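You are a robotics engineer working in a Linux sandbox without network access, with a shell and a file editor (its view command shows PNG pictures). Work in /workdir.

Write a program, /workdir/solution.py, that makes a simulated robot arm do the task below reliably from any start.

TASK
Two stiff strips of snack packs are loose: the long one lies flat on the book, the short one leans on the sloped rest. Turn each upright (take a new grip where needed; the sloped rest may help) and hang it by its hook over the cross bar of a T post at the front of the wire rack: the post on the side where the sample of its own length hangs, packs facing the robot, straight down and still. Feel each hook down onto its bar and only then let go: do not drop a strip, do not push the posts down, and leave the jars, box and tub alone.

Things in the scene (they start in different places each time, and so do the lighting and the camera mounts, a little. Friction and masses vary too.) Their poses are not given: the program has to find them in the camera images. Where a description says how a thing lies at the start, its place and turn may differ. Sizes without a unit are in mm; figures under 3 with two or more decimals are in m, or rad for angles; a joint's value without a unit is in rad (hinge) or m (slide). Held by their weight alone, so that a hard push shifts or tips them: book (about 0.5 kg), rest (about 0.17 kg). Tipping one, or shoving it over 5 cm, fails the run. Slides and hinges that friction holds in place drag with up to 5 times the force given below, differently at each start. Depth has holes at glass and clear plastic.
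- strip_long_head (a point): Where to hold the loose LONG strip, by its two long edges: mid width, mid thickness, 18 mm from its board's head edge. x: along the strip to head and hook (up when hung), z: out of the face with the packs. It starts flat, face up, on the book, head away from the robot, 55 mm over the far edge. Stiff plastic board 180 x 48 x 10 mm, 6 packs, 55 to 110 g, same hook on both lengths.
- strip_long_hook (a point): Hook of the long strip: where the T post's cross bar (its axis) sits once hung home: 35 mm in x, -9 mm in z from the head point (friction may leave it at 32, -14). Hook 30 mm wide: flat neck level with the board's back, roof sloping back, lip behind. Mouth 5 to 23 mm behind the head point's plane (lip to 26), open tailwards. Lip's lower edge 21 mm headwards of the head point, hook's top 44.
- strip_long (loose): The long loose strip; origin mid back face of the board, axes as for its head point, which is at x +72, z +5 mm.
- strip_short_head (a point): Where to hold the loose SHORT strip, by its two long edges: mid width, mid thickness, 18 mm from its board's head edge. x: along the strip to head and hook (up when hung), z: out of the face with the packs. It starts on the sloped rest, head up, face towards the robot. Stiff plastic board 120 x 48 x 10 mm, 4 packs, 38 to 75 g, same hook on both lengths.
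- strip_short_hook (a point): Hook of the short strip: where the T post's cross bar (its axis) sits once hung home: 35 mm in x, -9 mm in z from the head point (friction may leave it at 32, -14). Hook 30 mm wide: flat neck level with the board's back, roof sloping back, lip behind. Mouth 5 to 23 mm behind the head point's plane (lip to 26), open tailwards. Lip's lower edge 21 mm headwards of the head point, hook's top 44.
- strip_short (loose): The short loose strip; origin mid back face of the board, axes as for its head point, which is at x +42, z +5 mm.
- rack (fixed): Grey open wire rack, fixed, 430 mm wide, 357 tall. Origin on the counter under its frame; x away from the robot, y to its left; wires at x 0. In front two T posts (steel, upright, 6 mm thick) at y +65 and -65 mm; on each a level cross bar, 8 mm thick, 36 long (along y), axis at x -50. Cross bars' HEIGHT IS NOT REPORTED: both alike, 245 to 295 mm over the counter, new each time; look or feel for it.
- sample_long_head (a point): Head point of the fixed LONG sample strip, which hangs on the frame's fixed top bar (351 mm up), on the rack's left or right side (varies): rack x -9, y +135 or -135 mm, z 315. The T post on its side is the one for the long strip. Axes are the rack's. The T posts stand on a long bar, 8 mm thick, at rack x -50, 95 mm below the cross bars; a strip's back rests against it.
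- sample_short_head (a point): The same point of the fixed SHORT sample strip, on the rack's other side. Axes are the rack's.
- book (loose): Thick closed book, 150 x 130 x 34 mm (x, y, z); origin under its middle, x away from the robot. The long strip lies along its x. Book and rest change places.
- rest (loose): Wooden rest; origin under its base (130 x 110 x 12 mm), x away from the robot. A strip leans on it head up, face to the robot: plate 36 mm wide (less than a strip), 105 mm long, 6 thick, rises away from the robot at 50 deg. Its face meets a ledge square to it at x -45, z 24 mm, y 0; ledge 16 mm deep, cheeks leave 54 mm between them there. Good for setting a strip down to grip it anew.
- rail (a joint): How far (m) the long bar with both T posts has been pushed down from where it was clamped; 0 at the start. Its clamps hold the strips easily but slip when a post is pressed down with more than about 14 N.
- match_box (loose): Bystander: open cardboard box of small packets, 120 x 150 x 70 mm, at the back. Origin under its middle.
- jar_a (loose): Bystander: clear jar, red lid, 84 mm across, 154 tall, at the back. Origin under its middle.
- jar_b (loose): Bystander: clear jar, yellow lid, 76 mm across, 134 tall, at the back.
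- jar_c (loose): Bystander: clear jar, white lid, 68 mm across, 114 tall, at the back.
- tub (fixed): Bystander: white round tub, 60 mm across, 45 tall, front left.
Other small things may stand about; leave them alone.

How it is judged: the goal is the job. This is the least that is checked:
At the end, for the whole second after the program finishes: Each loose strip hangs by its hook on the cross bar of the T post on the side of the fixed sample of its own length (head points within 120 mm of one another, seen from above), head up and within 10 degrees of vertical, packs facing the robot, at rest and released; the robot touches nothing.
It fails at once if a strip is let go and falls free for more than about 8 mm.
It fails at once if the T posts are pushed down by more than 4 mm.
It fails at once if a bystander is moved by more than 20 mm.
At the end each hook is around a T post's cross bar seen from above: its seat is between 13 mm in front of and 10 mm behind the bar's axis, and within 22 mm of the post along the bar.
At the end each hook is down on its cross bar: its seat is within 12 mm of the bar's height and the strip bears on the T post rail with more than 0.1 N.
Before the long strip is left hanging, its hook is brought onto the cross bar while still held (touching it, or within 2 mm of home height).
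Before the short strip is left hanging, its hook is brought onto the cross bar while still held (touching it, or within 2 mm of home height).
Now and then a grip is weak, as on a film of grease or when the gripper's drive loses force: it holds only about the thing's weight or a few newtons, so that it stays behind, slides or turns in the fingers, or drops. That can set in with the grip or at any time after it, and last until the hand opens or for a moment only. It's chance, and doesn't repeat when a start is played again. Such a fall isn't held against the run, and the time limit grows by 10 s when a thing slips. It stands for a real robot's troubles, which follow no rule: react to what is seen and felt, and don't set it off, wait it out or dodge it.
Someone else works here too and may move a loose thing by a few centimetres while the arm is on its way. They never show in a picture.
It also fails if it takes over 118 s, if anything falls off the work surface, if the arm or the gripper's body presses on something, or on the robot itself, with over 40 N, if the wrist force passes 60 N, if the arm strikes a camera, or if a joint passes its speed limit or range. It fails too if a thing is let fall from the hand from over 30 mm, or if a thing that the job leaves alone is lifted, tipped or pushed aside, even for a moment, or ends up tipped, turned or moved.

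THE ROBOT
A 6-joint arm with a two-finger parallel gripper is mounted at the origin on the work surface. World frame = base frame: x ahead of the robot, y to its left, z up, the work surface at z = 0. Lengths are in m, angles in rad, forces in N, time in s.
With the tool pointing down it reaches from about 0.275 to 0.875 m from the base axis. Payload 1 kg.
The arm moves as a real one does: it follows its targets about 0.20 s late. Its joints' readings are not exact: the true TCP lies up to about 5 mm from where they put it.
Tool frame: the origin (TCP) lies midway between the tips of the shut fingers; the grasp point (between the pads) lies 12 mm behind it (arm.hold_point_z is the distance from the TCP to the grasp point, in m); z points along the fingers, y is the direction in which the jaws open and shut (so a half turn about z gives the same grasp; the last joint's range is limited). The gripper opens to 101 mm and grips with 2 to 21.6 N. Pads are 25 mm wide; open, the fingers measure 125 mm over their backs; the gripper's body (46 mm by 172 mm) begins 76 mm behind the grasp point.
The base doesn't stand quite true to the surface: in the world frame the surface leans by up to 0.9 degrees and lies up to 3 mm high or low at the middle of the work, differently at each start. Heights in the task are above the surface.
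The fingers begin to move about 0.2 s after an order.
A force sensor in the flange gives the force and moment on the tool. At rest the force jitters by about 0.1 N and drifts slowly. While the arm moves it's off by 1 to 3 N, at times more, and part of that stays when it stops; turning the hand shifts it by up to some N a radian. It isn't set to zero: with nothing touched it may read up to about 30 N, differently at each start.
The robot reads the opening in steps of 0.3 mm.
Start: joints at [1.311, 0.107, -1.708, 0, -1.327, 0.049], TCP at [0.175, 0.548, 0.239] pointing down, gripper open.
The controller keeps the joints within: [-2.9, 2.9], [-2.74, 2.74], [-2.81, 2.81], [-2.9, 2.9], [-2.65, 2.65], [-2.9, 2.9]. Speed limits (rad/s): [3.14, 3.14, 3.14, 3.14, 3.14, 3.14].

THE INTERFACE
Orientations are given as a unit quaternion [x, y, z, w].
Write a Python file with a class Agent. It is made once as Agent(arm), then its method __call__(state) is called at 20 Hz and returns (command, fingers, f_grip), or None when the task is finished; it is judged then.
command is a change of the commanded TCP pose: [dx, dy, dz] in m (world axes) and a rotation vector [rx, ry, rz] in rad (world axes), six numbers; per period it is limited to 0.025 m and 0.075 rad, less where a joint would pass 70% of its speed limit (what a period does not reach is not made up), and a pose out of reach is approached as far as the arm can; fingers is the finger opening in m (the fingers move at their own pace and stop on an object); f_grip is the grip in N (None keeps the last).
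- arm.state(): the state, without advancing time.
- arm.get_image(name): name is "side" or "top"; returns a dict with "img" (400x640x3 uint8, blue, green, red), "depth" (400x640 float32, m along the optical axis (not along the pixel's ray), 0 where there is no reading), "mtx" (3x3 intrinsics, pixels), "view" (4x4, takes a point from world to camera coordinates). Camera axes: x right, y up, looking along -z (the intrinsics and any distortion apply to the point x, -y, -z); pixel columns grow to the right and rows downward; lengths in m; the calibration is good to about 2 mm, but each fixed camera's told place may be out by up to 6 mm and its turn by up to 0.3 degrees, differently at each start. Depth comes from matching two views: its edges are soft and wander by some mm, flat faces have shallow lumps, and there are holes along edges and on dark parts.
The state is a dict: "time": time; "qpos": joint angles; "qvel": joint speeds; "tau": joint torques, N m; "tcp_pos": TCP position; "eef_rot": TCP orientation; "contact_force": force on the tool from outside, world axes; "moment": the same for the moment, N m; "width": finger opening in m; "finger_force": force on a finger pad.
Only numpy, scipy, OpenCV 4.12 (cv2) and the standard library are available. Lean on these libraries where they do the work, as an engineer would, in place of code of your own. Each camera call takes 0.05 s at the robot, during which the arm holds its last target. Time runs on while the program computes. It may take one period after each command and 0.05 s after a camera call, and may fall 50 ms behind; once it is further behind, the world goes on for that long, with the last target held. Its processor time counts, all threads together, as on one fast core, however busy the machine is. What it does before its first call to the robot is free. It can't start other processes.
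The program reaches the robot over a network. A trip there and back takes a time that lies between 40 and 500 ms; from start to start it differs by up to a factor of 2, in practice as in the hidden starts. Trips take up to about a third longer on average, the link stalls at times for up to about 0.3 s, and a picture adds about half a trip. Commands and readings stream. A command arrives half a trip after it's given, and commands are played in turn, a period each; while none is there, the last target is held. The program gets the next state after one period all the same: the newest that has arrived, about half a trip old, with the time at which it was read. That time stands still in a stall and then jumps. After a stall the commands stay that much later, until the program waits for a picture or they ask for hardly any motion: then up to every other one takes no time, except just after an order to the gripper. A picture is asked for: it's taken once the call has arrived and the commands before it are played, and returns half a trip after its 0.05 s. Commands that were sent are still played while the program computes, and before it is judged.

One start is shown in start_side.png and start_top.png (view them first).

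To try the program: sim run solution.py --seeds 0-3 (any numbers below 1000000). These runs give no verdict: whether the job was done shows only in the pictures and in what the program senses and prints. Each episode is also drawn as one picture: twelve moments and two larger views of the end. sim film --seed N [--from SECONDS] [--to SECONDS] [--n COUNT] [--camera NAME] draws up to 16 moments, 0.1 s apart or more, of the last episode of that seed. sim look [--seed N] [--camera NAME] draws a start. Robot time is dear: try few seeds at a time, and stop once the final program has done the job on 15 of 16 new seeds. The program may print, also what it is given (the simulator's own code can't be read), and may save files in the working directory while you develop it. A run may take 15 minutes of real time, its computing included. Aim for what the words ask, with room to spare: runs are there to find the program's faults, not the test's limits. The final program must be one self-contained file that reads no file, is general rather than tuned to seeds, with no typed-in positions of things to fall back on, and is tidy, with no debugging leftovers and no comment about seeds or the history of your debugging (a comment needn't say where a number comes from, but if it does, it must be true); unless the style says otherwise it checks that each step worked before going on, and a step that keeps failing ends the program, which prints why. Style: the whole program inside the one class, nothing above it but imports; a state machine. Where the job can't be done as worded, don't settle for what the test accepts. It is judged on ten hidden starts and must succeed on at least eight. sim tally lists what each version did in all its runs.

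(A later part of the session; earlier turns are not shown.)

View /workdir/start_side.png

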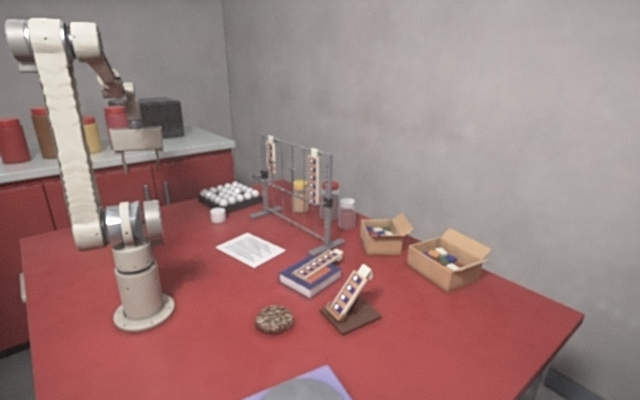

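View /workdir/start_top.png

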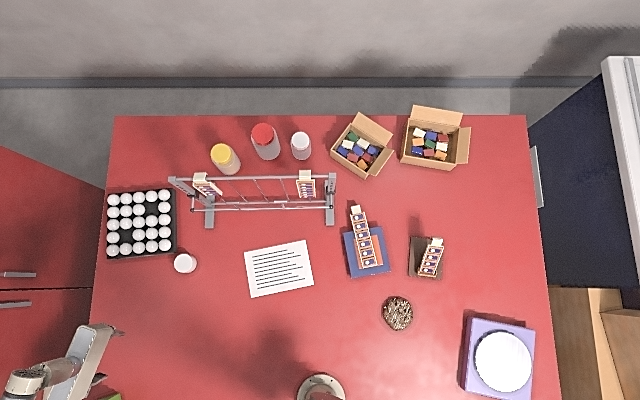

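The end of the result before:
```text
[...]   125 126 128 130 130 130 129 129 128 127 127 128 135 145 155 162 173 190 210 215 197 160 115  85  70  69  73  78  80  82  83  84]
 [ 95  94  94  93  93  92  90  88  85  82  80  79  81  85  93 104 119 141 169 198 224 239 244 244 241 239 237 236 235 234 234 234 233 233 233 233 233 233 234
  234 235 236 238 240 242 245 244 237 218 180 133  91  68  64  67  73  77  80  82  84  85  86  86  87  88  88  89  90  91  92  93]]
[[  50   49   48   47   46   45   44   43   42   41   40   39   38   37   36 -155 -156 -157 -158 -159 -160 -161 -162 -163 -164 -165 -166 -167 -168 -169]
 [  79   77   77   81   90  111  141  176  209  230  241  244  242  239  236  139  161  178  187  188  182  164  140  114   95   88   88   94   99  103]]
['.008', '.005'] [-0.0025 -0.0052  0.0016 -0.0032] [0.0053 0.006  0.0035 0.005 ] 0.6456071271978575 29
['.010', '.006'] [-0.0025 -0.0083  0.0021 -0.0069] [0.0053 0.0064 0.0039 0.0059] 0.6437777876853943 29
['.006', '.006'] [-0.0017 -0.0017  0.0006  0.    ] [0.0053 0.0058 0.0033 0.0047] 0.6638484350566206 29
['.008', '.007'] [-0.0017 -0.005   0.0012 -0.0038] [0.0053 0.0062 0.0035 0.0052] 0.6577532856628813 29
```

```bash
cd /workdir; python3 - <<'E'
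s=open('vis.py').read()
s=s.replace("PRINT_Z = 0.008","PRINT_Z = 0.006")
s=s.replace('''        img = cv2.GaussianBlur(top["img"], (0, 0), 0.7)
        grey = np.clip(img[..., 1] / (img[..., 2] + 1), 0, 0.95)
''','')
s=s.replace('''        eye = np.linalg.inv(top["view"])[:3, 3]

        def outline(shift)''','''        eye = np.linalg.inv(top["view"])[:3, 3]
        colour = np.median(self.sample(top, top["img"], self.apply(T, face)), axis=0)
        alike = np.exp(-np.sum((top["img"] - colour) ** 2, axis=2) / 40 ** 2)
        grey = cv2.GaussianBlur(alike, (0, 0), 0.8)

        def outline(shift)''')
s=s.replace("[0.8 * x], [0.0825 * s]","[x], [0.080 * s]").replace("-0.098","-0.100")
s=s.replace("            ahead, behind =","            if getattr(self,'v',0):print(row[:3,3],self.pack_matcher(top, row, range(-6, 7))(row).round(2))\n            ahead, behind =")
open('vis.py','w').write(s)
E
python3 b.py; cat > c.py <<'E'
from lib import *
from vis import Agent
for i in range(15):
  d=load(i);a=Agent();a.correction={}
  for im in d['top']:
    top=a.prepare('top',im);a.v=0
    if len(a.find_strips(top))<2 or i==5: print(i);a.v=1;a.find_strips(top)
E
python3 c.py
```

```text
8 [ 0.0015 -0.0055  0.0092] 0.4807871878147125
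8 [ 0.0018 -0.0062  0.0081] 0.4197406768798828
9 [0.0103 0.0057 0.006 ] 0.5426873564720154
9 [ 0.0099 -0.0004  0.0021] 0.41968834400177
10 [ 0.0045  0.0044 -0.0028] 0.5177586674690247
10 [ 0.0051 -0.0002 -0.0061] 0.386071115732193
11 [-0.0031 -0.0028  0.0072] 0.4484288692474365
11 [-0.0015  0.0005  0.0082] 0.39037251472473145
12 [ 0.0023  0.0024 -0.0055] 0.4994615316390991
12 [-0.0002  0.0049 -0.0096] 0.4797215759754181
12 [ 0.0022  0.002  -0.0066] 0.5411664843559265
  touch -7.498785032475833
13 [0.0127 0.006  0.0044] 0.5717543959617615
13 [0.0114 0.0053 0.0002] 0.5499032139778137
13 [0.0112 0.0027 0.0052] 0.5371953248977661
  touch 3.9511752393357207
14 [0.0025 0.0034 0.0027] 0.5621579885482788
14 [0.0011 0.0042 0.0017] 0.49442431330680847
14 [0.0012 0.0022 0.0002] 0.5867049694061279
  touch 3.6976169097912606
5
[ 0.5042 -0.4185  0.0336] [ 0.07  0.07 -0.13 -0.08 -0.16  0.91  0.91  0.9   0.9   0.89  0.9   0.04 -0.02]
[ 0.4802 -0.1375  0.0793] [-0.16 -0.1  -0.19 -0.08 -0.11  0.71  0.88  0.69  0.29 -0.18 -0.1  -0.17 -0.  ]
[ 0.4607 -0.1383  0.056 ] [-0.14 -0.2  -0.07 -0.07  0.47  0.74  0.87  0.7  -0.05 -0.07  0.    0.06  0.05]
5
[ 0.5037 -0.4172  0.0369] [ 0.04 -0.02 -0.06 -0.14 -0.16  0.91  0.91  0.9   0.89  0.89  0.9   0.05 -0.07]
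[ 0.4794 -0.1373  0.0807] [-0.09 -0.24 -0.15  0.06 -0.13  0.87  0.88  0.86  0.81  0.02 -0.13 -0.07 -0.24]
[ 0.7026 -0.2246  0.0493] [ 0.25 -0.13 -0.01 -0.01 -0.1   0.51  0.43  0.46  0.46 -0.13 -0.13 -0.06  0.2 ]
5
[ 0.4138 -0.4131  0.0355] [-0.12 -0.15  0.89  0.91  0.89  0.89  0.89  0.9   0.08 -0.04  0.07  0.08  0.22]
[ 0.4796 -0.137   0.0833] [-0.21 -0.12 -0.25 -0.01 -0.1   0.78  0.89  0.76  0.44 -0.12 -0.12 -0.17 -0.05]
[ 0.4605 -0.1385  0.0545] [-0.01 -0.29 -0.01 -0.14  0.73  0.84  0.87  0.81  0.01 -0.04 -0.19  0.06 -0.01]
5
[ 0.5038 -0.4168  0.0385] [-0.09  0.02  0.07 -0.14 -0.16  0.91  0.91  0.9   0.9   0.89  0.89  0.05 -0.06]
[ 0.4798 -0.1376  0.0783] [-0.14 -0.23 -0.17  0.03 -0.15  0.84  0.89  0.84  0.71 -0.01 -0.17  0.02 -0.14]
6
[ 0.455  -0.3722  0.0389] [ 0.04 -0.23  0.87  0.88  0.87  0.9   0.9   0.87  0.02 -0.13  0.14  0.15  0.02]
[ 0.5223 -0.1424  0.0768] [ 0.    0.19  0.19  0.17 -0.15  0.72  0.79  0.78  0.46  0.18 -0.18 -0.22 -0.11]
[ 0.5026 -0.1461  0.054 ] [ 0.19  0.21  0.19 -0.15  0.61  0.77  0.81  0.54  0.15 -0.17 -0.22 -0.15 -0.2 ]
[ 0.5032 -0.1179  0.0575] [ 0.11  0.23  0.13  0.02  0.29  0.5   0.49  0.52  0.52 -0.05  0.02 -0.11 -0.24]
[ 0.762  -0.3076  0.0449] [ 0.07  0.1  -0.26 -0.03  0.44  0.47  0.47  0.42 -0.02 -0.13  0.11  0.22 -0.02]
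6
[ 0.4553 -0.3721  0.0392] [ 0.06 -0.22  0.8   0.87  0.87  0.9   0.91  0.88  0.   -0.13  0.16  0.13  0.07]
[ 0.5221 -0.1422  0.0784] [-0.01  0.21  0.19  0.16 -0.15  0.72  0.8   0.78  0.47  0.18 -0.21 -0.25 -0.14]
[ 0.5015 -0.1461  0.0556] [ 0.07  0.18  0.2  -0.19  0.42  0.7   0.8   0.44  0.23 -0.26 -0.2  -0.16 -0.07]
[ 0.7605 -0.3111  0.0367] [ 0.03 -0.07 -0.26 -0.02  0.44  0.46  0.46  0.51 -0.01  0.15  0.02  0.14 -0.07]
[ 0.4887 -0.1216  0.0307] [ 0.14  0.2   0.32  0.12 -0.01  0.43  0.48  0.51  0.48  0.42  0.01 -0.14 -0.18]
[ 0.5073 -0.1189  0.0482] [ 0.15  0.18  0.1  -0.04  0.09  0.42  0.48  0.45  0.27  0.03 -0.09 -0.22 -0.14]
7
[ 0.4899 -0.328   0.0356] [-0.19 -0.22 -0.07  0.73  0.85  0.89  0.9   0.86  0.87 -0.23  0.14 -0.07 -0.12]
[ 0.5481 -0.1706  0.084 ] [ 0.04 -0.13 -0.09 -0.   -0.02  0.62  0.83  0.67  0.3  -0.16 -0.06 -0.21  0.05]
[ 0.5297 -0.168   0.0568] [-0.13 -0.07 -0.01 -0.07  0.48  0.65  0.85  0.73 -0.    0.06  0.1  -0.1   0.19]
```

```bash
cd /workdir; python3 - <<'E'
import re
s=open('vis.py').read()
s=re.sub(r'\n *(self\.dbg ?=|if getattr\(self).*','',s)
s=s.replace("        u, q = self.maximise(outline","        u, _ = self.maximise(outline")
s=s.replace('''    def refine_strip(self, shots, guess, packs):
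        """Best (score, pose) near a guess. Height and slope are free only with both cameras."""''','''    def refine_strip(self, shots, guess, packs, freedoms):
        """Best pose near a guess, varying the first `freedoms` of x, y, yaw, slope and height."""''')
s=s.replace("x, y, yaw, z, pitch = np.r_","x, y, yaw, pitch, z = np.r_")
s=s.replace('''        steps = [0.002, 0.002, 0.03] + [0.003, 0.04] * (len(shots) - 1)
        u, best = self.maximise(lambda u: score(moved(u)), steps)
        return best, moved(u)''','''        u, _ = self.maximise(lambda u: score(moved(u)), [0.002, 0.002, 0.03, 0.06, 0.003][:freedoms])
        return moved(u)''')
s=s.replace("_, row = self.refine_strip([top], row, (-1, 0, 1))","row = self.refine_strip([top], row, (-1, 0, 1), 4 if abs(row[2, 0]) > 0.4 else 3)")
s=s.replace("strips[kind] = self.refine_strip([top], row @ self.pose((ahead * self.PITCH, 0, 0)), range(n))[1]","strips[kind] = self.refine_strip([top], row @ self.pose((ahead * self.PITCH, 0, 0)), range(n), 3)")
s=s.replace("guess, range(self.PACKS[kind]))","guess, range(self.PACKS[kind]), 3)")
s=s.replace("    HX, HF = 0.021, -0.100\n","").replace("self.HX","0.021").replace("self.FRONT, [self.HF]","np.linspace(-0.024, 0.024, 16), [-0.100]")
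s=s.replace("        grey = cv2.GaussianBlur(alike,","        alike = cv2.GaussianBlur(alike,").replace("self.edge(top, grey, S","self.edge(top, alike, S")
s=s.replace('''        scores = np.array(scores)
        return heights[scores.sum(1).argmax()]''','''        return heights[np.sum(scores, axis=1).argmax()]''')
vis=s[s.index("    # ------------------------------------------------------------------ geometry"):]
head='''import cv2
import numpy as np
from scipy.optimize import least_squares, minimize
from scipy.spatial import cKDTree
from scipy.spatial.transform import Rotation


class Agent:
    """Hangs the two loose snack strips on their T posts.

    A state machine: each state is a generator that yields one command a period and returns
    the next state (None ends the program). When all goes well the order is

        survey, calibrate, then for each strip
        locate, reach, grasp, carry, inspect, offer, seat, release, confirm.

    A strip is gripped by its long edges with the hand leaning towards the hook, so that it
    can be turned upright in one grip. If there is no room for that, or it has shifted too far
    in the fingers, it is laid on the counter and gripped anew.

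    Poses are 4x4 matrices in the counter frame (z = 0 on the work surface as the top camera
    sees it). A strip's frame is at its head point. The jaws always open horizontally, so a
    "hand" is the five numbers x, y, z, yaw, pitch of the grasp point (pitch 0: fingers down).
    """

    # Strips
    PACKS = {"short": 4, "long": 6}
    PITCH = 0.030                   # from one pack to the next
    PRINT_Z = 0.006                 # printed face, in front of the head point
    DOT_Y = 0.006                   # white dot of the print, off the centre line
    HOME = (0.035, -0.009)          # x, z of the cross bar's axis when the hook is seated
    ENTRY = 0.005                   # x of the bar's axis while the lip passes over it
    LEAN = 0.04                     # keeps the tail off the long bar until the hook is down

    # Arm
    START = (1.311, 0.107, -1.708, 0.0, -1.327, 0.049)
    LIMITS = (2.9, 2.74, 2.81, 2.9, 2.65, 2.9)
    AXES = ((0, 0, 1), (0, 1, 0), (0, -1, 0), (0, 0, 1), (0, -1, 0), (0, 0, 1))
    LINKS = ((0, 0, 0.2654), (0, 0, 0), (0, 0, 0.40946), (0, 0.01271, 0.54682), (0, -0.04088, 0), (0, 0, 0.30213))
    OPEN = 0.080
    GRIP = 21.0
    HOVER = 0.060
    TRAVEL_Z = 0.30
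    TRIES = 4

    def __init__(self, arm):
        self.arm = arm
        self.now = None
        self.forces = []
        self.joints = np.array(self.START)
        self.commanded = self.forward(self.joints)[0]
        self.fingers, self.grip, self.holding = 0.1, self.GRIP, False
        self.correction = {}        # per camera: counter frame to the world as that camera has it
        self.to_robot = None        # counter frame to the world as the joints have it
        self.hand = None            # the commanded hand
        self.rack = None
        self.posts = {}             # per strip: middle of its cross bar in the rack's frame
        self.obstacles = None
        self.todo = ["short", "long"]
        self.strip = None           # pose of the current strip before it is picked up
        self.in_hand = None         # its pose in the tool frame afterwards
        self.plan = None
        self.failures = {}
        self.state = self.survey()

    def __call__(self, state):
        if self.now is None or state["time"] > self.now["time"]:
            self.forces = self.forces[-7:] + [np.array(state["contact_force"])]
        self.now = state
        if self.holding and state["width"] < 0.02:
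            self.state = self.lost()
        while True:
            try:
                return next(self.state), self.fingers, self.grip
            except StopIteration as done:
                if done.value is None:
                    return None
                self.state = done.value()

    @property
    def kind(self):
        return self.todo[0]

    @property
    def tail(self):
        """From the current strip's head point to its tail edge."""
        return self.PITCH * self.PACKS[self.kind] - 0.018

    def retry(self, problem, state):
        """The state that deals with a problem, or None once that problem keeps coming back."""
        key = (self.kind, problem)
        self.failures[key] = self.failures.get(key, 0) + 1
        if self.failures[key] >= self.TRIES:
            print(f"Stopping at the {self.kind} strip: {problem}, {self.TRIES} times.")
            return None
        print(f"{self.kind} strip: {problem}; trying again.")
        return state

    # -------------------------------------------------------------------- states

    def survey(self):
        """Find the counter, the rack and each strip's cross bar, with the arm out of the way."""
        yield from self.wait(0.05)
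        top, side = self.look()
        self.set_robot_frame(self.correction["top"])
        self.rack = self.find_rack(top)
        if self.rack is None:
            return self.retry("the rack is not seen", self.survey)
        strips = {kind: self.on_support(top, kind, T) for kind, T in self.find_strips(top).items()}
        if not strips:
            return self.retry("no strip is seen", self.survey)
        self.register_side(side, strips)
        y, height = 0.065 * self.long_side([top, side]), self.bar_height(top, side)
        self.posts = {"long": (-0.05, y, height), "short": (-0.05, -y, height)}
        return self.calibrate

    def calibrate(self):
        """Show the hand to the top camera, to tie what it sees to what the joints say."""
        yield from self.move((0.37, 0.28, 0.25, 0.5, -0.3), (0.41, -0.07, 0.21, 0, -0.75))
        yield from self.settle()
        offset = self.hand_offset(self.picture("top"), self.measured_tool())
        if offset is None:
            return self.retry("the hand is not seen", self.calibrate)
        frame = self.to_robot @ self.pose(-offset)
        # Depth is about as uncertain as the counter's nominal height, so meet half way.
        frame[2, 3] -= 0.4 * self.apply(frame, (0.5, 0, 0))[2]
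        self.set_robot_frame(frame)
        return self.locate

    def locate(self):
        """Find the current strip and whatever stands around it."""
        yield from self.settle()
        shots = self.look()
        guess = self.find_strips(shots[0]).get(self.kind)
        self.strip = None if guess is None else self.track_strip(shots, guess)
        if self.strip is None:
            return self.retry("it is not seen lying face up", self.stand_aside)
        self.obstacles = self.find_obstacles(shots[0])
        return self.reach

    def stand_aside(self):
        """Take the arm out of both cameras' view of the work."""
        yield from self.move(*self.route((0.22, 0.42, self.TRAVEL_Z, 0.8, 0)))
        return self.locate

    def reach(self):
        """Choose a grip, hover before it, and check that the strip is still there."""
        self.plan = self.plan_grip()
        if self.plan is None:
            return self.retry("there is no room to grip it", self.stand_aside)
        self.fingers = self.OPEN
        yield from self.move(*self.route(self.grip_hand(self.strip, *self.plan[:2], self.HOVER)))
        yield from self.settle()
        seen = self.track_strip(self.look(), self.strip)
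        if seen is None or np.linalg.norm((seen - self.strip)[:3, 3]) > 0.008:
            return self.retry("it has been moved", self.locate)
        self.strip = seen
        return self.grasp

    def grasp(self):
        """Close the fingers on the strip's long edges."""
        lean, along, can_hang = self.plan
        hover = self.hand
        blocked = yield from self.move(self.grip_hand(self.strip, lean, along), speed=0.04, guard=6.0)
        if not blocked and (yield from self.close_fingers()):
            self.in_hand = np.linalg.inv(self.tool(self.hand)) @ self.strip
            return self.carry if can_hang else self.fetch
        yield from self.open_fingers()
        yield from self.move(hover, speed=0.08)
        return self.retry("the grip missed", self.locate)

    def carry(self):
        """Lift the strip, turn it upright and bring it in front of its post."""
        lift, *path = self.carry_path(self.hand, self.in_hand)
        yield from self.move(lift, speed=0.05)
        yield from self.move(*path, speed=0.18)
        return self.inspect

    def inspect(self):
        """Measure how the strip sits in the fingers, until it is upright before its post."""
        yield from self.settle()
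        seen = self.track_held(self.look(), upright=True)
        if seen is None:
            return self.retry("it is not seen in the hand", self.inspect)
        turned = abs(self.slope(seen) - self.slope(self.tool(self.hand) @ self.in_hand))
        self.in_hand = np.linalg.inv(self.tool(self.hand)) @ seen
        if not self.fit_to_hang():
            return self.retry("it has slipped too far to be hung", self.lay_down)
        yield from self.move(self.at_bar(self.ENTRY, -0.05), speed=0.06)
        return self.offer if turned < 0.1 else self.retry("it has turned in the fingers", self.inspect)

    def offer(self):
        """Pass the lip over the cross bar and feel for the bar with the strip's back."""
        if (yield from self.move(self.at_bar(self.ENTRY, -0.016), speed=0.025, guard=3.0)):
            return self.retry("it met something before the bar", self.back_out)
        yield from self.settle()
        if (yield from self.feel(self.at_bar(self.ENTRY, -0.003), speed=0.004)):
            error = self.bar_in_strip()[2] - self.HOME[1]
            self.in_hand = self.in_hand @ self.pose((0, 0, np.clip(error, -0.003, 0.003)))
            return self.seat
        # A weak grip gives way before the bar can be felt, so see where the strip is.
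        seen = self.track_held(self.look(), upright=True)
        if seen is not None:
            self.in_hand = np.linalg.inv(self.tool(self.hand)) @ seen
            x, _, z = self.bar_in_strip()
            if abs(z - self.HOME[1]) < 0.005 and x < self.HOME[0] + 0.005:
                return self.seat
        return self.retry("the bar was not felt behind it", self.back_out)

    def seat(self):
        """Lower the hook until the cross bar is felt to carry it."""
        x, z = self.HOME[0], self.HOME[1] - 0.002
        start = self.bar_in_strip()[0]
        yield from self.move(self.at_bar(start, z), speed=0.02)
        yield from self.settle()
        felt = yield from self.feel(self.at_bar(max(start, x - 0.008), z), speed=0.008, force=2.0)
        if not felt:
            felt = yield from self.feel(self.at_bar(x + 0.008, z), speed=0.0025)
        if felt and abs(self.bar_in_strip()[0] - x) < 0.007:
            return self.release
        if not felt and self.on_bar(self.track_held(self.look(), upright=True), 0.005):
            return self.release
        return self.retry("the hook did not come down on the bar", self.back_out)

    def release(self):
        """Let go and draw the hand straight back."""
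        yield from self.open_fingers()
        yield from self.move(self.hand + np.r_[self.rack[:3, :3] @ (-0.08, 0, 0.02), 0, 0], speed=0.08)
        return self.confirm

    def confirm(self):
        """See that the strip hangs on its bar."""
        yield from self.settle()
        if not self.on_bar(self.track_hung(self.look()), 0.009):
            return self.retry("it is not seen hanging", self.search)
        print(f"The {self.todo.pop(0)} strip hangs on its post.")
        return self.locate if self.todo else None

    def back_out(self):
        """Lift the hook clear of the bar and return in front of the post."""
        self.hand = self.hand + (0, 0, 0, 0, 0)
        x, _, z = self.bar_in_strip()
        yield from self.move(self.at_bar(min(x, 0), z), speed=0.02, guard=5.0)
        yield from self.move(self.at_bar(min(x, 0), -0.05), speed=0.025, guard=5.0)
        return self.inspect

    def lost(self):
        """The fingers have shut on nothing."""
        yield from self.open_fingers()
        if self.apply(np.linalg.inv(self.rack), self.hand[:3])[0] > -0.12:
            yield from self.move(self.hand + np.r_[self.rack[:3, :3] @ (-0.07, 0, 0.05), 0, 0], speed=0.1)
        return self.retry("it slipped out of the fingers", self.search)

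    def search(self):
        """Decide whether a strip that got away has caught on its bar or lies somewhere."""
        yield from self.settle()
        self.strip = self.track_hung(self.look())
        return self.retake if self.on_bar(self.strip, 0.012) else self.locate

    def retake(self):
        """Grip a strip that has caught on its bar and ease it up, to seat it by feel."""
        yield from self.move(self.grip_hand(self.strip, 0.85, 0, self.HOVER), speed=0.1)
        hover = self.hand
        blocked = yield from self.move(self.grip_hand(self.strip, 0.85, 0), speed=0.02, guard=3.0)
        if not blocked and (yield from self.close_fingers()):
            self.in_hand = np.linalg.inv(self.tool(self.hand)) @ self.strip
            yield from self.move(self.hand + (0, 0, 0.008, 0, 0), speed=0.02)
            return self.seat
        yield from self.open_fingers()
        yield from self.move(hover, speed=0.06)
        return self.retry("the grip on the post missed", self.search)

    def fetch(self):
        """Lift a strip out of a tight place."""
        yield from self.move(self.hand + (0, 0, 0.03, 0, 0), speed=0.05)
        return self.lay_down

    def lay_down(self):
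        """Lay the strip face up on a free part of the counter, tail first, for a new grip."""
        spot = self.free_spot()
        resting = np.arcsin(0.021 / (self.tail + 0.021))

        def hand_for(slope, height):
            strip = self.pose((*spot, height), pitch=-slope) @ self.pose((self.tail, 0, 0.005))
            return self.hand_of(strip @ np.linalg.inv(self.in_hand))

        def flattest():
            return max(resting, self.grip_lean() - 0.85)
        yield from self.move(*self.route(hand_for(flattest(), 0.04), self.TRAVEL_Z), speed=0.2)
        yield from self.settle()
        seen = self.track_held(self.look(), upright=False)
        if seen is not None:
            self.in_hand = np.linalg.inv(self.tool(self.hand)) @ seen
        slope = flattest()
        yield from self.move(hand_for(slope, 0.007), speed=0.04, guard=5.0)
        yield from self.settle()
        yield from self.feel(hand_for(slope, -0.005), speed=0.005)
        if slope > resting + 0.03:
            # With the tail down and a light grip the strip pivots between the pads.
            self.grip = 4.0
            pitch = self.hand[4]
            arc = [np.r_[hand_for(a, 0)[:4], pitch] for a in np.linspace(slope, resting + 0.02, 10)[1:]]
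            yield from self.move(*arc, speed=0.06, guard=8.0)
            yield from self.settle()
        yield from self.open_fingers()
        yield from self.move(self.hand + (0, 0, 0.06, 0, 0), speed=0.1)
        return self.stand_aside

    # ------------------------------------------------------------------ planning

    def grip_hand(self, strip, lean, along, back=0.0):
        """Hand leaning hookwards by `lean`, `along` the strip from its head point, `back` from gripping."""
        grasp = strip @ self.pose((along, 0, 0), pitch=lean) @ self.pose((0, 0, back))
        return np.r_[grasp[:3, 3], self.heading(strip), lean - self.slope(strip)]

    def at_bar(self, x, z, in_hand=None):
        """Hand that holds the strip upright with the cross bar's axis at x, z of the strip's frame."""
        strip = self.upright(self.rack, self.posts[self.kind]) @ self.pose(pitch=self.LEAN) @ self.pose((-x, 0, -z))
        return self.hand_of(strip @ np.linalg.inv(self.in_hand if in_hand is None else in_hand))

    def bar_in_strip(self, strip=None):
        """Middle of the cross bar in the frame of a strip, by default the one in the hand."""
        if strip is None:
            strip = self.tool(self.hand) @ self.in_hand
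        return self.apply(np.linalg.inv(strip) @ self.rack, self.posts[self.kind])

    def on_bar(self, strip, tolerance):
        """Whether a strip was seen, and is upright with its hook at home."""
        if strip is None:
            return False
        x, y, z = self.bar_in_strip(strip) - (self.HOME[0] - 0.001, 0, self.HOME[1] - 0.002)
        return max(abs(x), abs(z)) < tolerance and abs(y) < 0.014 and abs(self.slope(strip) - np.pi / 2) < 0.15

    def grip_lean(self):
        """How far the hand leans from the held strip's normal towards its hook."""
        return self.slope(self.pose(roll=np.pi) @ self.in_hand)

    def fit_to_hang(self):
        """Whether the fingers are still on the board, at an angle that the arm and the rack allow."""
        return (self.now["width"] > 0.044 and self.grip_lean() < 1.4
                and self.follow([self.hand, self.at_bar(self.ENTRY, -0.05), self.at_bar(*self.HOME)]) is not None)

    def before_rack(self, hand, height):
        """The hand at the given height, drawn back to where it can pass in front of the rack."""
        x, y, _ = self.apply(np.linalg.inv(self.rack), hand[:3])
        return np.r_[self.apply(self.rack, (min(x, -0.15), y, height)), hand[3:]]

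    def route(self, goal, height=0.22):
        """Waypoints to a goal, over the things on the counter and around the rack."""
        start, goal = self.hand, np.array(goal, float)
        if np.linalg.norm((goal - start)[:3]) < 0.06 and abs(goal - start)[3:].max() < 0.5:
            return [goal]
        up, down = (np.r_[hand[:2], max(hand[2], height), hand[3:]] for hand in (start, goal))
        out, back = self.before_rack(up, up[2]), self.before_rack(down, down[2])
        out[4], back[4] = np.clip([out[4], back[4]], -0.5, 0)
        over = np.r_[goal[:2], min(goal[2] + 0.04, down[2]), goal[3:]]
        return [np.r_[start[:2], min(start[2] + 0.04, up[2]), start[3:]], out, back, over, goal]

    def carry_path(self, hand, in_hand):
        """Waypoints from a grip to the front of the post."""
        goal = self.at_bar(self.ENTRY, -0.05, in_hand)
        height = self.tail + 0.135
        out, across = self.before_rack(hand, height), self.before_rack(goal, max(goal[2], height))
        out[4] = across[4] = max(goal[4], -0.55)
        return [hand + (0, 0, 0.03, 0, 0), out, across, goal]

    def clearance(self, hands):
        """Least gap between the hand's body or the wrist and the obstacles, along a path."""
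        boxes = (((0, 0, -0.131), (0.023, 0.086, 0.044)), ((0, 0, -0.22), (0.03, 0.03, 0.05)),
                 ((0, 0, -0.30), (0.06, 0.09, 0.04)))
        gap = np.inf
        for a, b in zip(hands, hands[1:]):
            for hand in np.linspace(a, b, 5):
                points = self.apply(np.linalg.inv(self.tool(hand)), self.obstacles)
                for centre, half in boxes:
                    gap = min(gap, np.linalg.norm(np.maximum(abs(points - centre) - half, 0), axis=1).min())
        return gap

    def plan_grip(self):
        """(lean, place along the strip, whether it can be hung so) of the best grip that has room."""
        hanging = [(lean, -0.003, True) for lean in np.radians([48, 42, 55, 36, 30, 25])]
        fetching = [(lean, along, False) for along in (-0.045, -0.07, -0.02) for lean in (0.0, -0.3)]
        for lean, along, can_hang in hanging + fetching:
            hand, hover = self.grip_hand(self.strip, lean, along), self.grip_hand(self.strip, lean, along, self.HOVER)
            way_in = self.route(hover)
            way_out = self.carry_path(hand, np.linalg.inv(self.tool(hand)) @ self.strip) if can_hang else []
            if (self.clearance(way_in[-3:] + [hand] + way_out[:2]) > 0.018
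                    and self.follow([self.hand] + way_in + [hand] + way_out) is not None):
                return lean, along, can_hang
        return None

    def find_obstacles(self, top):
        """Points on everything above the counter but the arm and the current strip."""
        p = self.cloud(top)[::2, ::2].reshape(-1, 3)
        p = p[(p[:, 2] > 0.011) & (p[:, 2] < 0.17) & (p[:, 0] > 0.1) & (np.hypot(p[:, 0], p[:, 1]) < 1.0)]
        for T, centre, half in ((self.strip, (0.022 - self.tail / 2, 0, 0), (self.tail / 2 + 0.035, 0.036, 0.03)),
                                (self.measured_tool(), (0, 0, -0.1), (0.05, 0.11, 0.13))):
            p = p[(abs(self.apply(np.linalg.inv(T), p) - centre) > half).any(1)]
        ends, across = [-0.22, -0.19, 0.19, 0.22], np.linspace(-0.215, 0.215, 30)
        bar = self.posts[self.kind][2]
        rack = np.vstack([self.grid([-0.01, 0.01], ends, np.linspace(0, 0.357, 30)),
                          self.grid(np.linspace(-0.08, 0.08, 12), ends, [0.008]),
                          self.grid(np.linspace(-0.057, 0, 6), ends, [bar - 0.105, bar - 0.085]),
                          self.grid([-0.054], across, [bar - 0.095]), self.grid([-0.015], across, [0.03, 0.25, 0.357])])
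        return np.vstack([p, self.apply(self.rack, rack)])

    def free_spot(self):
        """Place for the strip's tail that leaves most room around the strip and the hand beyond it."""
        tree = cKDTree(self.obstacles[:, :2])
        spots = self.grid(np.arange(0.36, 0.45, 0.02) - self.tail, np.arange(-0.12, 0.25, 0.02), [0])[:, :2]
        line = self.grid(np.linspace(0, self.tail + 0.1, 8), [0], [0])[:, :2]
        return max(spots, key=lambda spot: min(tree.query(spot + line)[0].min(), 0.09) - 0.05 * abs(spot[1] + 0.05))

    # -------------------------------------------------------------------- motion

    def forward(self, q):
        """Tool pose in the robot's frame, and its Jacobian."""
        R, p, axes, origins = np.eye(3), np.zeros(3), [], []
        turns = Rotation.from_rotvec(q[:, None] * self.AXES).as_matrix()
        for link, axis, turn in zip(self.LINKS, self.AXES, turns):
            p = p + R @ link
            R = R @ turn
            axes.append(R @ axis)
            origins.append(p)
        T = np.eye(4)
        T[:3, :3], T[:3, 3] = R * (-1, -1, 1), p
        return T, np.hstack([np.cross(axes, p - np.array(origins)), axes]).T

    def inverse(self, hand, q):
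        """Joint angles near q for a hand, and how far they miss it."""
        goal = self.to_robot @ self.tool(hand)
        for _ in range(8):
            T, J = self.forward(q)
            error = self.difference(goal, T)
            if abs(error).max() < 1e-3:
                break
            q = q + np.clip(np.linalg.solve(J.T @ J + 1e-5 * np.eye(6), J.T @ error), -0.4, 0.4)
        return q, abs(error).max()

    def follow(self, hands):
        """Joint angles at the end of a path; None if it nears a joint limit or a singularity."""
        q = self.joints
        for a, b in zip(hands, hands[1:]):
            for hand in np.linspace(a, b, 6)[1:]:
                q, miss = self.inverse(hand, q)
                if miss > 0.002 or (abs(q) + 0.08 > self.LIMITS).any() or q[2] > -0.45 or q[4] > -0.25:
                    return None
        return q

    def set_robot_frame(self, frame):
        self.to_robot = frame
        self.hand = self.hand_of(np.linalg.inv(frame) @ self.commanded)

    def measured_tool(self):
        T = self.pose(self.now["tcp_pos"])
        T[:3, :3] = Rotation.from_quat(self.now["eef_rot"]).as_matrix()
        return np.linalg.inv(self.to_robot) @ T

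    def command(self, hand):
        """The step that takes the commanded pose to this hand."""
        goal = self.to_robot @ self.tool(hand)
        step = self.difference(goal, self.commanded)
        self.hand, self.commanded = np.array(hand), goal
        self.joints, _ = self.inverse(hand, self.joints)
        return step

    def wait(self, seconds):
        for _ in range(round(seconds * 20)):
            yield np.zeros(6)

    def settle(self):
        """Wait until the arm has caught up with its commands."""
        for _ in range(40):
            yield np.zeros(6)
            lag = self.difference(self.tool(self.hand), self.measured_tool())
            if np.linalg.norm(lag[:3]) < 0.0008 and abs(self.now["qvel"]).max() < 0.02:
                return

    def stop_here(self):
        """Take back the commands that the arm has not yet carried out."""
        here = self.hand_of(self.measured_tool())
        steps = int(max(abs(here - self.hand) / (0.01, 0.01, 0.01, 0.03, 0.03))) + 1
        for hand in np.linspace(self.hand, here, steps + 1)[1:]:
            yield self.command(hand)
        yield from self.wait(0.5)

    def move(self, *waypoints, speed=0.3, guard=np.inf):
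        """Go smoothly through waypoints. True if stopped by a change of force over `guard`."""
        path = np.array([self.hand, *waypoints], float)
        legs = np.diff(path, axis=0)
        times = np.maximum(np.linalg.norm(legs[:, :3], axis=1) / speed, np.linalg.norm(legs[:, 3:], axis=1) / 0.75)
        times = np.r_[0, np.cumsum(times + 1e-6)]
        duration = max(times[-1], 0.3)
        baseline = np.mean(self.forces, axis=0)

        def hand_at(phase):
            return [np.interp(times[-1] * phase ** 2 * (3 - 2 * phase), times, column) for column in path.T]
        phase = 0.0
        while phase < 1:
            step = 0.05 / duration
            swing = abs(self.inverse(hand_at(min(phase + step, 1)), self.joints)[0] - self.joints).max()
            phase = min(phase + step / max(1, swing / 0.075), 1)
            yield self.command(hand_at(phase))
            if np.linalg.norm(np.mean(self.forces[-2:], axis=0) - baseline) > guard:
                yield from self.stop_here()
                return True
        return False

    def feel(self, goal, speed, force=1.3):
        """Creep towards a goal. True if stopped by a force against the motion."""
        way = (goal - self.hand)[:3]
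        length = np.linalg.norm(way) + 1e-9
        baseline = np.mean(self.forces, axis=0)
        for hand in [*np.linspace(self.hand, goal, int(length / speed * 20) + 2)[1:], *[goal] * 12]:
            yield self.command(hand)
            if (baseline - np.mean(self.forces[-2:], axis=0)) @ way / length > force:
                yield from self.stop_here()
                return True
        return False

    def close_fingers(self):
        """Grip; True if the fingers have come to rest across the strip's width."""
        yield from self.settle()
        self.fingers, self.grip = 0.0, self.GRIP
        widths = []
        for _ in range(60):
            yield np.zeros(6)
            widths.append(self.now["width"])
            if len(widths) > 5 and widths[-1] < 0.052 and np.ptp(widths[-5:]) < 0.0005:
                break
        self.holding = 0.044 < widths[-1] < 0.052
        return self.holding

    def open_fingers(self):
        self.holding, self.fingers, self.grip = False, self.OPEN, self.GRIP
        for _ in range(60):
            yield np.zeros(6)
            if self.now["width"] > self.OPEN - 0.008:
                return

'''
vis=vis.replace('''    @staticmethod
    def maximise''','''    @staticmethod
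    def slope(T):
        """How far the x axis of a frame rises from the level; over 90 degrees if z points down."""
        return np.arctan2(T[2, 0], T[2, 2])

    @staticmethod
    def difference(a, b):
        """Shift and rotation vector from pose b to pose a."""
        return np.r_[(a - b)[:3, 3], Rotation.from_matrix(a[:3, :3] @ b[:3, :3].T).as_rotvec()]

    def tool(self, hand):
        """Tool pose (at the TCP) of a hand."""
        T = self.pose(hand[:3], hand[3], hand[4], np.pi)
        T[:3, 3] += T[:3, 2] * self.arm.hold_point_z
        return T

    def hand_of(self, tool):
        grasp = tool[:3, 3] - tool[:3, 2] * self.arm.hold_point_z
        level = tool @ self.pose(roll=np.pi)
        return np.r_[grasp, self.heading(level), -self.slope(level)]

    @staticmethod
    def maximise''')
vis=vis.replace('''    def prepare(self, name, shot):
        """Refer a picture to the counter frame."""
''','''    def look(self):
        return [self.picture("top"), self.picture("side")]

    def picture(self, name):
        """Take a picture and refer it to the counter frame."""
        shot = self.arm.get_image(name)
''')
vis=vis.replace('''    # ------------------------------------------------------------ seeing the rack''','''    def track_strip(self, shots, guess):
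        """Pose of the current strip lying close to a guess; None if it is not there."""
        n = self.PACKS[self.kind]
        T = self.refine_strip(shots, guess, range(n), 5)
        seen = np.max([self.pack_matcher(shot, T, range(-1, n + 1))(T) for shot in shots], axis=0) > 0.6
        return T if seen[1:-1].sum() >= n - 1 and not seen[0] and not seen[-1] else None

    def fit_hanging(self, shots, guess, upright):
        """(match of the print, pose) of a strip off the counter, near a guess with the right heading."""
        top, side = shots
        packs = range(1, self.PACKS[self.kind])
        match, pale = self.pack_matcher(side, guess, packs), self.paleness(top)
        from_above = self.print_scorer([top], guess, packs)

        def moved(u):
            return guess @ self.pose(u[:3], pitch=u[3])

        def score(u):
            T = moved(u)
            above = 0.5 * self.hook_outline(top, pale, T) if upright else from_above(T)
            return match(T).mean() + above - 0.004 * np.sum((u / (0.005, 0.003, 0.004, 0.05)) ** 2)
        start = max(np.c_[self.grid([-0.004, 0, 0.004], [-0.004, 0, 0.004], [-0.004, 0, 0.004]), np.zeros(27)], key=score)
        u, _ = self.maximise(lambda u: score(start + u), [0.002, 0.002, 0.002, 0.02])
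        return match(moved(start + u)), moved(start + u)

    def track_held(self, shots, upright):
        """Pose of the strip in the fingers, even if it has turned or slid; None if it is not seen."""
        tool = self.tool(self.hand)
        expected = tool @ self.in_hand
        matches, T = self.fit_hanging(shots, expected, upright)
        if matches.min() < 0.5:
            match = self.pack_matcher(shots[1], expected, range(1, self.PACKS[self.kind]))
            pivot = expected.copy()
            pivot[:3, 3] = self.hand[:3]
            turns = [pivot @ self.pose(pitch=a) for a in np.arange(-1.6, 0.8, 0.05)]
            slides = [self.pose(p) for p in self.grid(np.arange(-0.04, 0.016, 0.005), [0], np.arange(-0.012, 0.013, 0.006))]
            guess = max((turn @ slide for turn in turns for slide in slides), key=lambda T: match(T).mean())
            other = self.fit_hanging(shots, guess, upright and abs(self.slope(guess) - np.pi / 2) < 0.3)
            if other[0].mean() > matches.mean() + 0.08:
                matches, T = other
        return T if matches.mean() > 0.35 else None

    def track_hung(self, shots):
        """Pose of the current strip on its post; None if it is not seen there."""
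        home = self.upright(self.rack, self.posts[self.kind]) @ self.pose((-self.HOME[0], 0, -self.HOME[1]))
        matches, T = self.fit_hanging(shots, home, upright=True)
        return T if matches.mean() > 0.3 else None

    # ------------------------------------------------------------ seeing the rack''')
open('solution.py','w').write((head+vis).replace("        self.hand = self.hand + (0, 0, 0, 0, 0)\n",""))
E
cat > devtail.py <<'E'


import pickle, time
np.set_printoptions(precision=3,suppress=True,linewidth=170)
Base=Agent
class Agent(Base):
    def __init__(s,arm):
        super().__init__(arm);s.L=[];s.I=[];s.last=None;s.fn='data/r_%d.pkl'%(time.time()*1e6);print('FN',s.fn)
    def picture(s,n):
        r=super().picture(n);s.I.append(dict(r,img=r['img'].astype('u1'),state=s.state.__name__,t=s.now['time'],hand=s.hand,in_hand=s.in_hand,kind=s.kind));return r
    def fit_hanging(s,shots,g,upright):
        m,T=super().fit_hanging(shots,g,upright);D=np.linalg.inv(g)@T;s.I[-1]['T']=s.I[-2]['T']=T
        print('      fit',m.round(2),(D[:3,3]*1e3).round(1),'turn %.1f hook %.2f slope %.1f'%(np.degrees(s.slope(D)),s.hook_outline(shots[0],s.paleness(shots[0]),T),np.degrees(s.slope(T))));return m,T
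    def hand_offset(s,*a):
        r=super().hand_offset(*a);print('      offset',r,'rack',s.rack[:2,3],round(s.heading(s.rack),2),np.array(s.posts['long']));return r
    def plan_grip(s):
        t=time.process_time();r=super().plan_grip();print('      plan',r and np.array(r),s.strip[:3,3],'yaw %.2f slope %.2f cpu %.2f'%(s.heading(s.strip),s.slope(s.strip),time.process_time()-t));return r
    def feel(s,*a,**k):
        b=np.mean(s.forces,0);i=len(s.L);r=yield from super().feel(*a,**k);F=np.array([l[1]['contact_force'] for l in s.L[i:]])-b
        print('      feel',r,(s.bar_in_strip()*1e3).round(1),'peak',F[np.linalg.norm(F,axis=1).argmax()].round(1),'end',F[-1].round(1));return r
    def save(s): pickle.dump(dict(L=s.L,I=s.I,rack=s.rack,posts=s.posts,to_robot=s.to_robot),open(s.fn,'wb'))
    def __call__(s,st):
        r=super().__call__(st);n=s.state.__name__
        s.L.append((n,st,s.hand,s.joints))
        if n!=s.last and n in('locate','inspect','lost','lay_down','confirm','retake','stand_aside','carry'):print('%.1f %s w=%.1f ff=%.1f'%(st['time'],n,st['width']*1e3,st['finger_force']))
        s.last=n
        if r is None: s.save()
        return r
E
cat > go.sh <<'E'
cat solution.py devtail.py $2 > dev.py
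sim run dev.py --seeds $1 > o.txt
awk '/^seed [0-9]+:/{s=$2; sub(":","",s)} /FN/{print "mv "$2" data/r"s".pkl"}' o.txt | sh
grep -v -E "FN|printed:" o.txt; cat o.txt >> all.txt
E
time bash go.sh 0-1
```

```text
seed 0: ran (67.75 s, 0.68 s of it while the program computed)
  peaks (forces smoothed over 0.04 s; joint_speed as a share of its limit): {'wrist_N': 8.1, 'joint_speed': 0.48}
          offset [0.008 0.003 0.009] rack [0.614 0.166] -0.12 [-0.05  -0.065  0.277]
    4.3 locate w=99.9 ff=0.0
          plan [ 0.838 -0.003  1.   ] [ 0.495 -0.138  0.105] yaw 0.11 slope 0.88 cpu 0.04
    12.2 carry w=47.9 ff=21.0
    15.9 inspect w=47.9 ff=21.0
          fit [0.63 0.69 0.58] [ 4.6 -2.3  3.2] turn -0.6 hook 0.52 slope 87.2
          feel True [  5.1  -0.1 -11.3] peak [-7.7  0.8  2.4] end [-5.8  0.3  1.1]
          feel False [ 27.  -0. -11.] peak [-0.4 -0.1  1. ] end [-0.1 -0.4  0.3]
          feel True [ 32.6  -0.5 -10.6] peak [ 1.  -0.4  2.9] end [ 1.6 -0.   2.6]
    32.1 confirm w=80.0 ff=0.0
          fit [0.73 0.65 0.43] [-0.5  0.9  0.3] turn -0.7 hook 0.60 slope 89.3
    The short strip hangs on its post.
    32.8 locate w=80.0 ff=0.0
          plan [ 0.838 -0.003  1.   ] [ 0.621 -0.303  0.039] yaw -0.04 slope -0.00 cpu 0.06
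    42.6 carry w=47.9 ff=20.9
    47.6 inspect w=47.9 ff=20.9
          fit [0.55 0.71 0.63 0.62 0.5 ] [ 7.5 -2.   5.5] turn -0.5 hook 0.68 slope 87.2
          fit [0.55 0.71 0.63 0.62 0.49] [ 0.5 -2.1 -0.3] turn -0.4 hook 0.69 slope 87.3
          feel True [ 5.1 -0.  -9.4] peak [-7.5  0.5  2.9] end [-5.2  1.   1.1]
          feel False [ 27.   0. -11.] peak [-0.1 -0.2  1. ] end [0.2 0.4 0.1]
          feel True [ 33.1  -0.4 -10.6] peak [ 0.3 -0.6  2.5] end [ 0.4 -0.2  2.5]
    64.7 confirm w=80.0 ff=0.0
          fit [0.64 0.59 0.48 0.57 0.48] [-0.7  0.4 -0.1] turn 0.0 hook 0.74 slope 90.0
    The long strip hangs on its post.
seed 1: ran (69.81 s, 0.53 s of it while the program computed)
  peaks (forces smoothed over 0.04 s; joint_speed as a share of its limit): {'wrist_N': 6.85, 'joint_speed': 0.37}
          offset [-0.002  0.004  0.002] rack [0.597 0.25 ] 0.11 [-0.05   0.065  0.288]
    4.0 locate w=99.9 ff=0.0
          plan [ 0.838 -0.003  1.   ] [ 0.454 -0.38   0.106] yaw 0.08 slope 0.88 cpu 0.06
    11.6 carry w=47.9 ff=21.0
    16.3 inspect w=47.9 ff=21.0
          fit [0.61 0.66 0.64] [4.5 3.5 3.1] turn -0.6 hook 0.66 slope 87.1
          feel True [ 5.5  0.  -8.5] peak [-6.3 -0.   2.1] end [-3.7  0.2  0.4]
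          feel False [ 27.   0. -11.] peak [-0.5 -0.4  0.7] end [0.2 0.  0.1]
          feel True [ 34.6  -0.4 -10.5] peak [1.1 0.4 2.3] end [1.1 0.4 2.3]
    33.8 confirm w=80.0 ff=0.0
          fit [0.71 0.69 0.74] [-1.   0.3 -0.1] turn -0.4 hook 0.69 slope 89.6
    The short strip hangs on its post.
    34.3 locate w=80.0 ff=0.0
          plan [ 0.838 -0.003  1.   ] [ 0.581 -0.196  0.038] yaw -0.05 slope -0.01 cpu 0.06
    43.2 carry w=48.1 ff=20.7
    48.9 inspect w=48.1 ff=20.7
          fit [0.38 0.43 0.76 0.64 0.6 ] [5.9 5.5 3. ] turn -0.6 hook 0.64 slope 87.1
          fit [0.45 0.48 0.74 0.62 0.63] [ 0.   5.1 -4.6] turn -0.8 hook 0.48 slope 89.7
          feel True [ 5.4 -0.1 -6. ] peak [-7.1 -0.3  1.4] end [-4.7 -0.2  0.1]
          feel False [ 27.   0. -11.] peak [0.9 0.3 0.1] end [-0.2 -0.6  0.3]
          feel True [ 34.9  -0.5 -10.6] peak [1.4 0.6 2.3] end [1.4 0.6 2.3]
    67.1 confirm w=80.0 ff=0.0
          fit [0.65 0.63 0.62 0.63 0.58] [ 0.1 -1.1  0.2] turn -0.0 hook 0.60 slope 90.0
    The long strip hangs on its post.
seed 0 drawn, picture: /workdir/pics/film_18_0.png
seed 1 drawn, picture: /workdir/pics/film_18_1.png
2 run

real	1m25.306s
user	0m0.076s
sys	0m0.024s
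```

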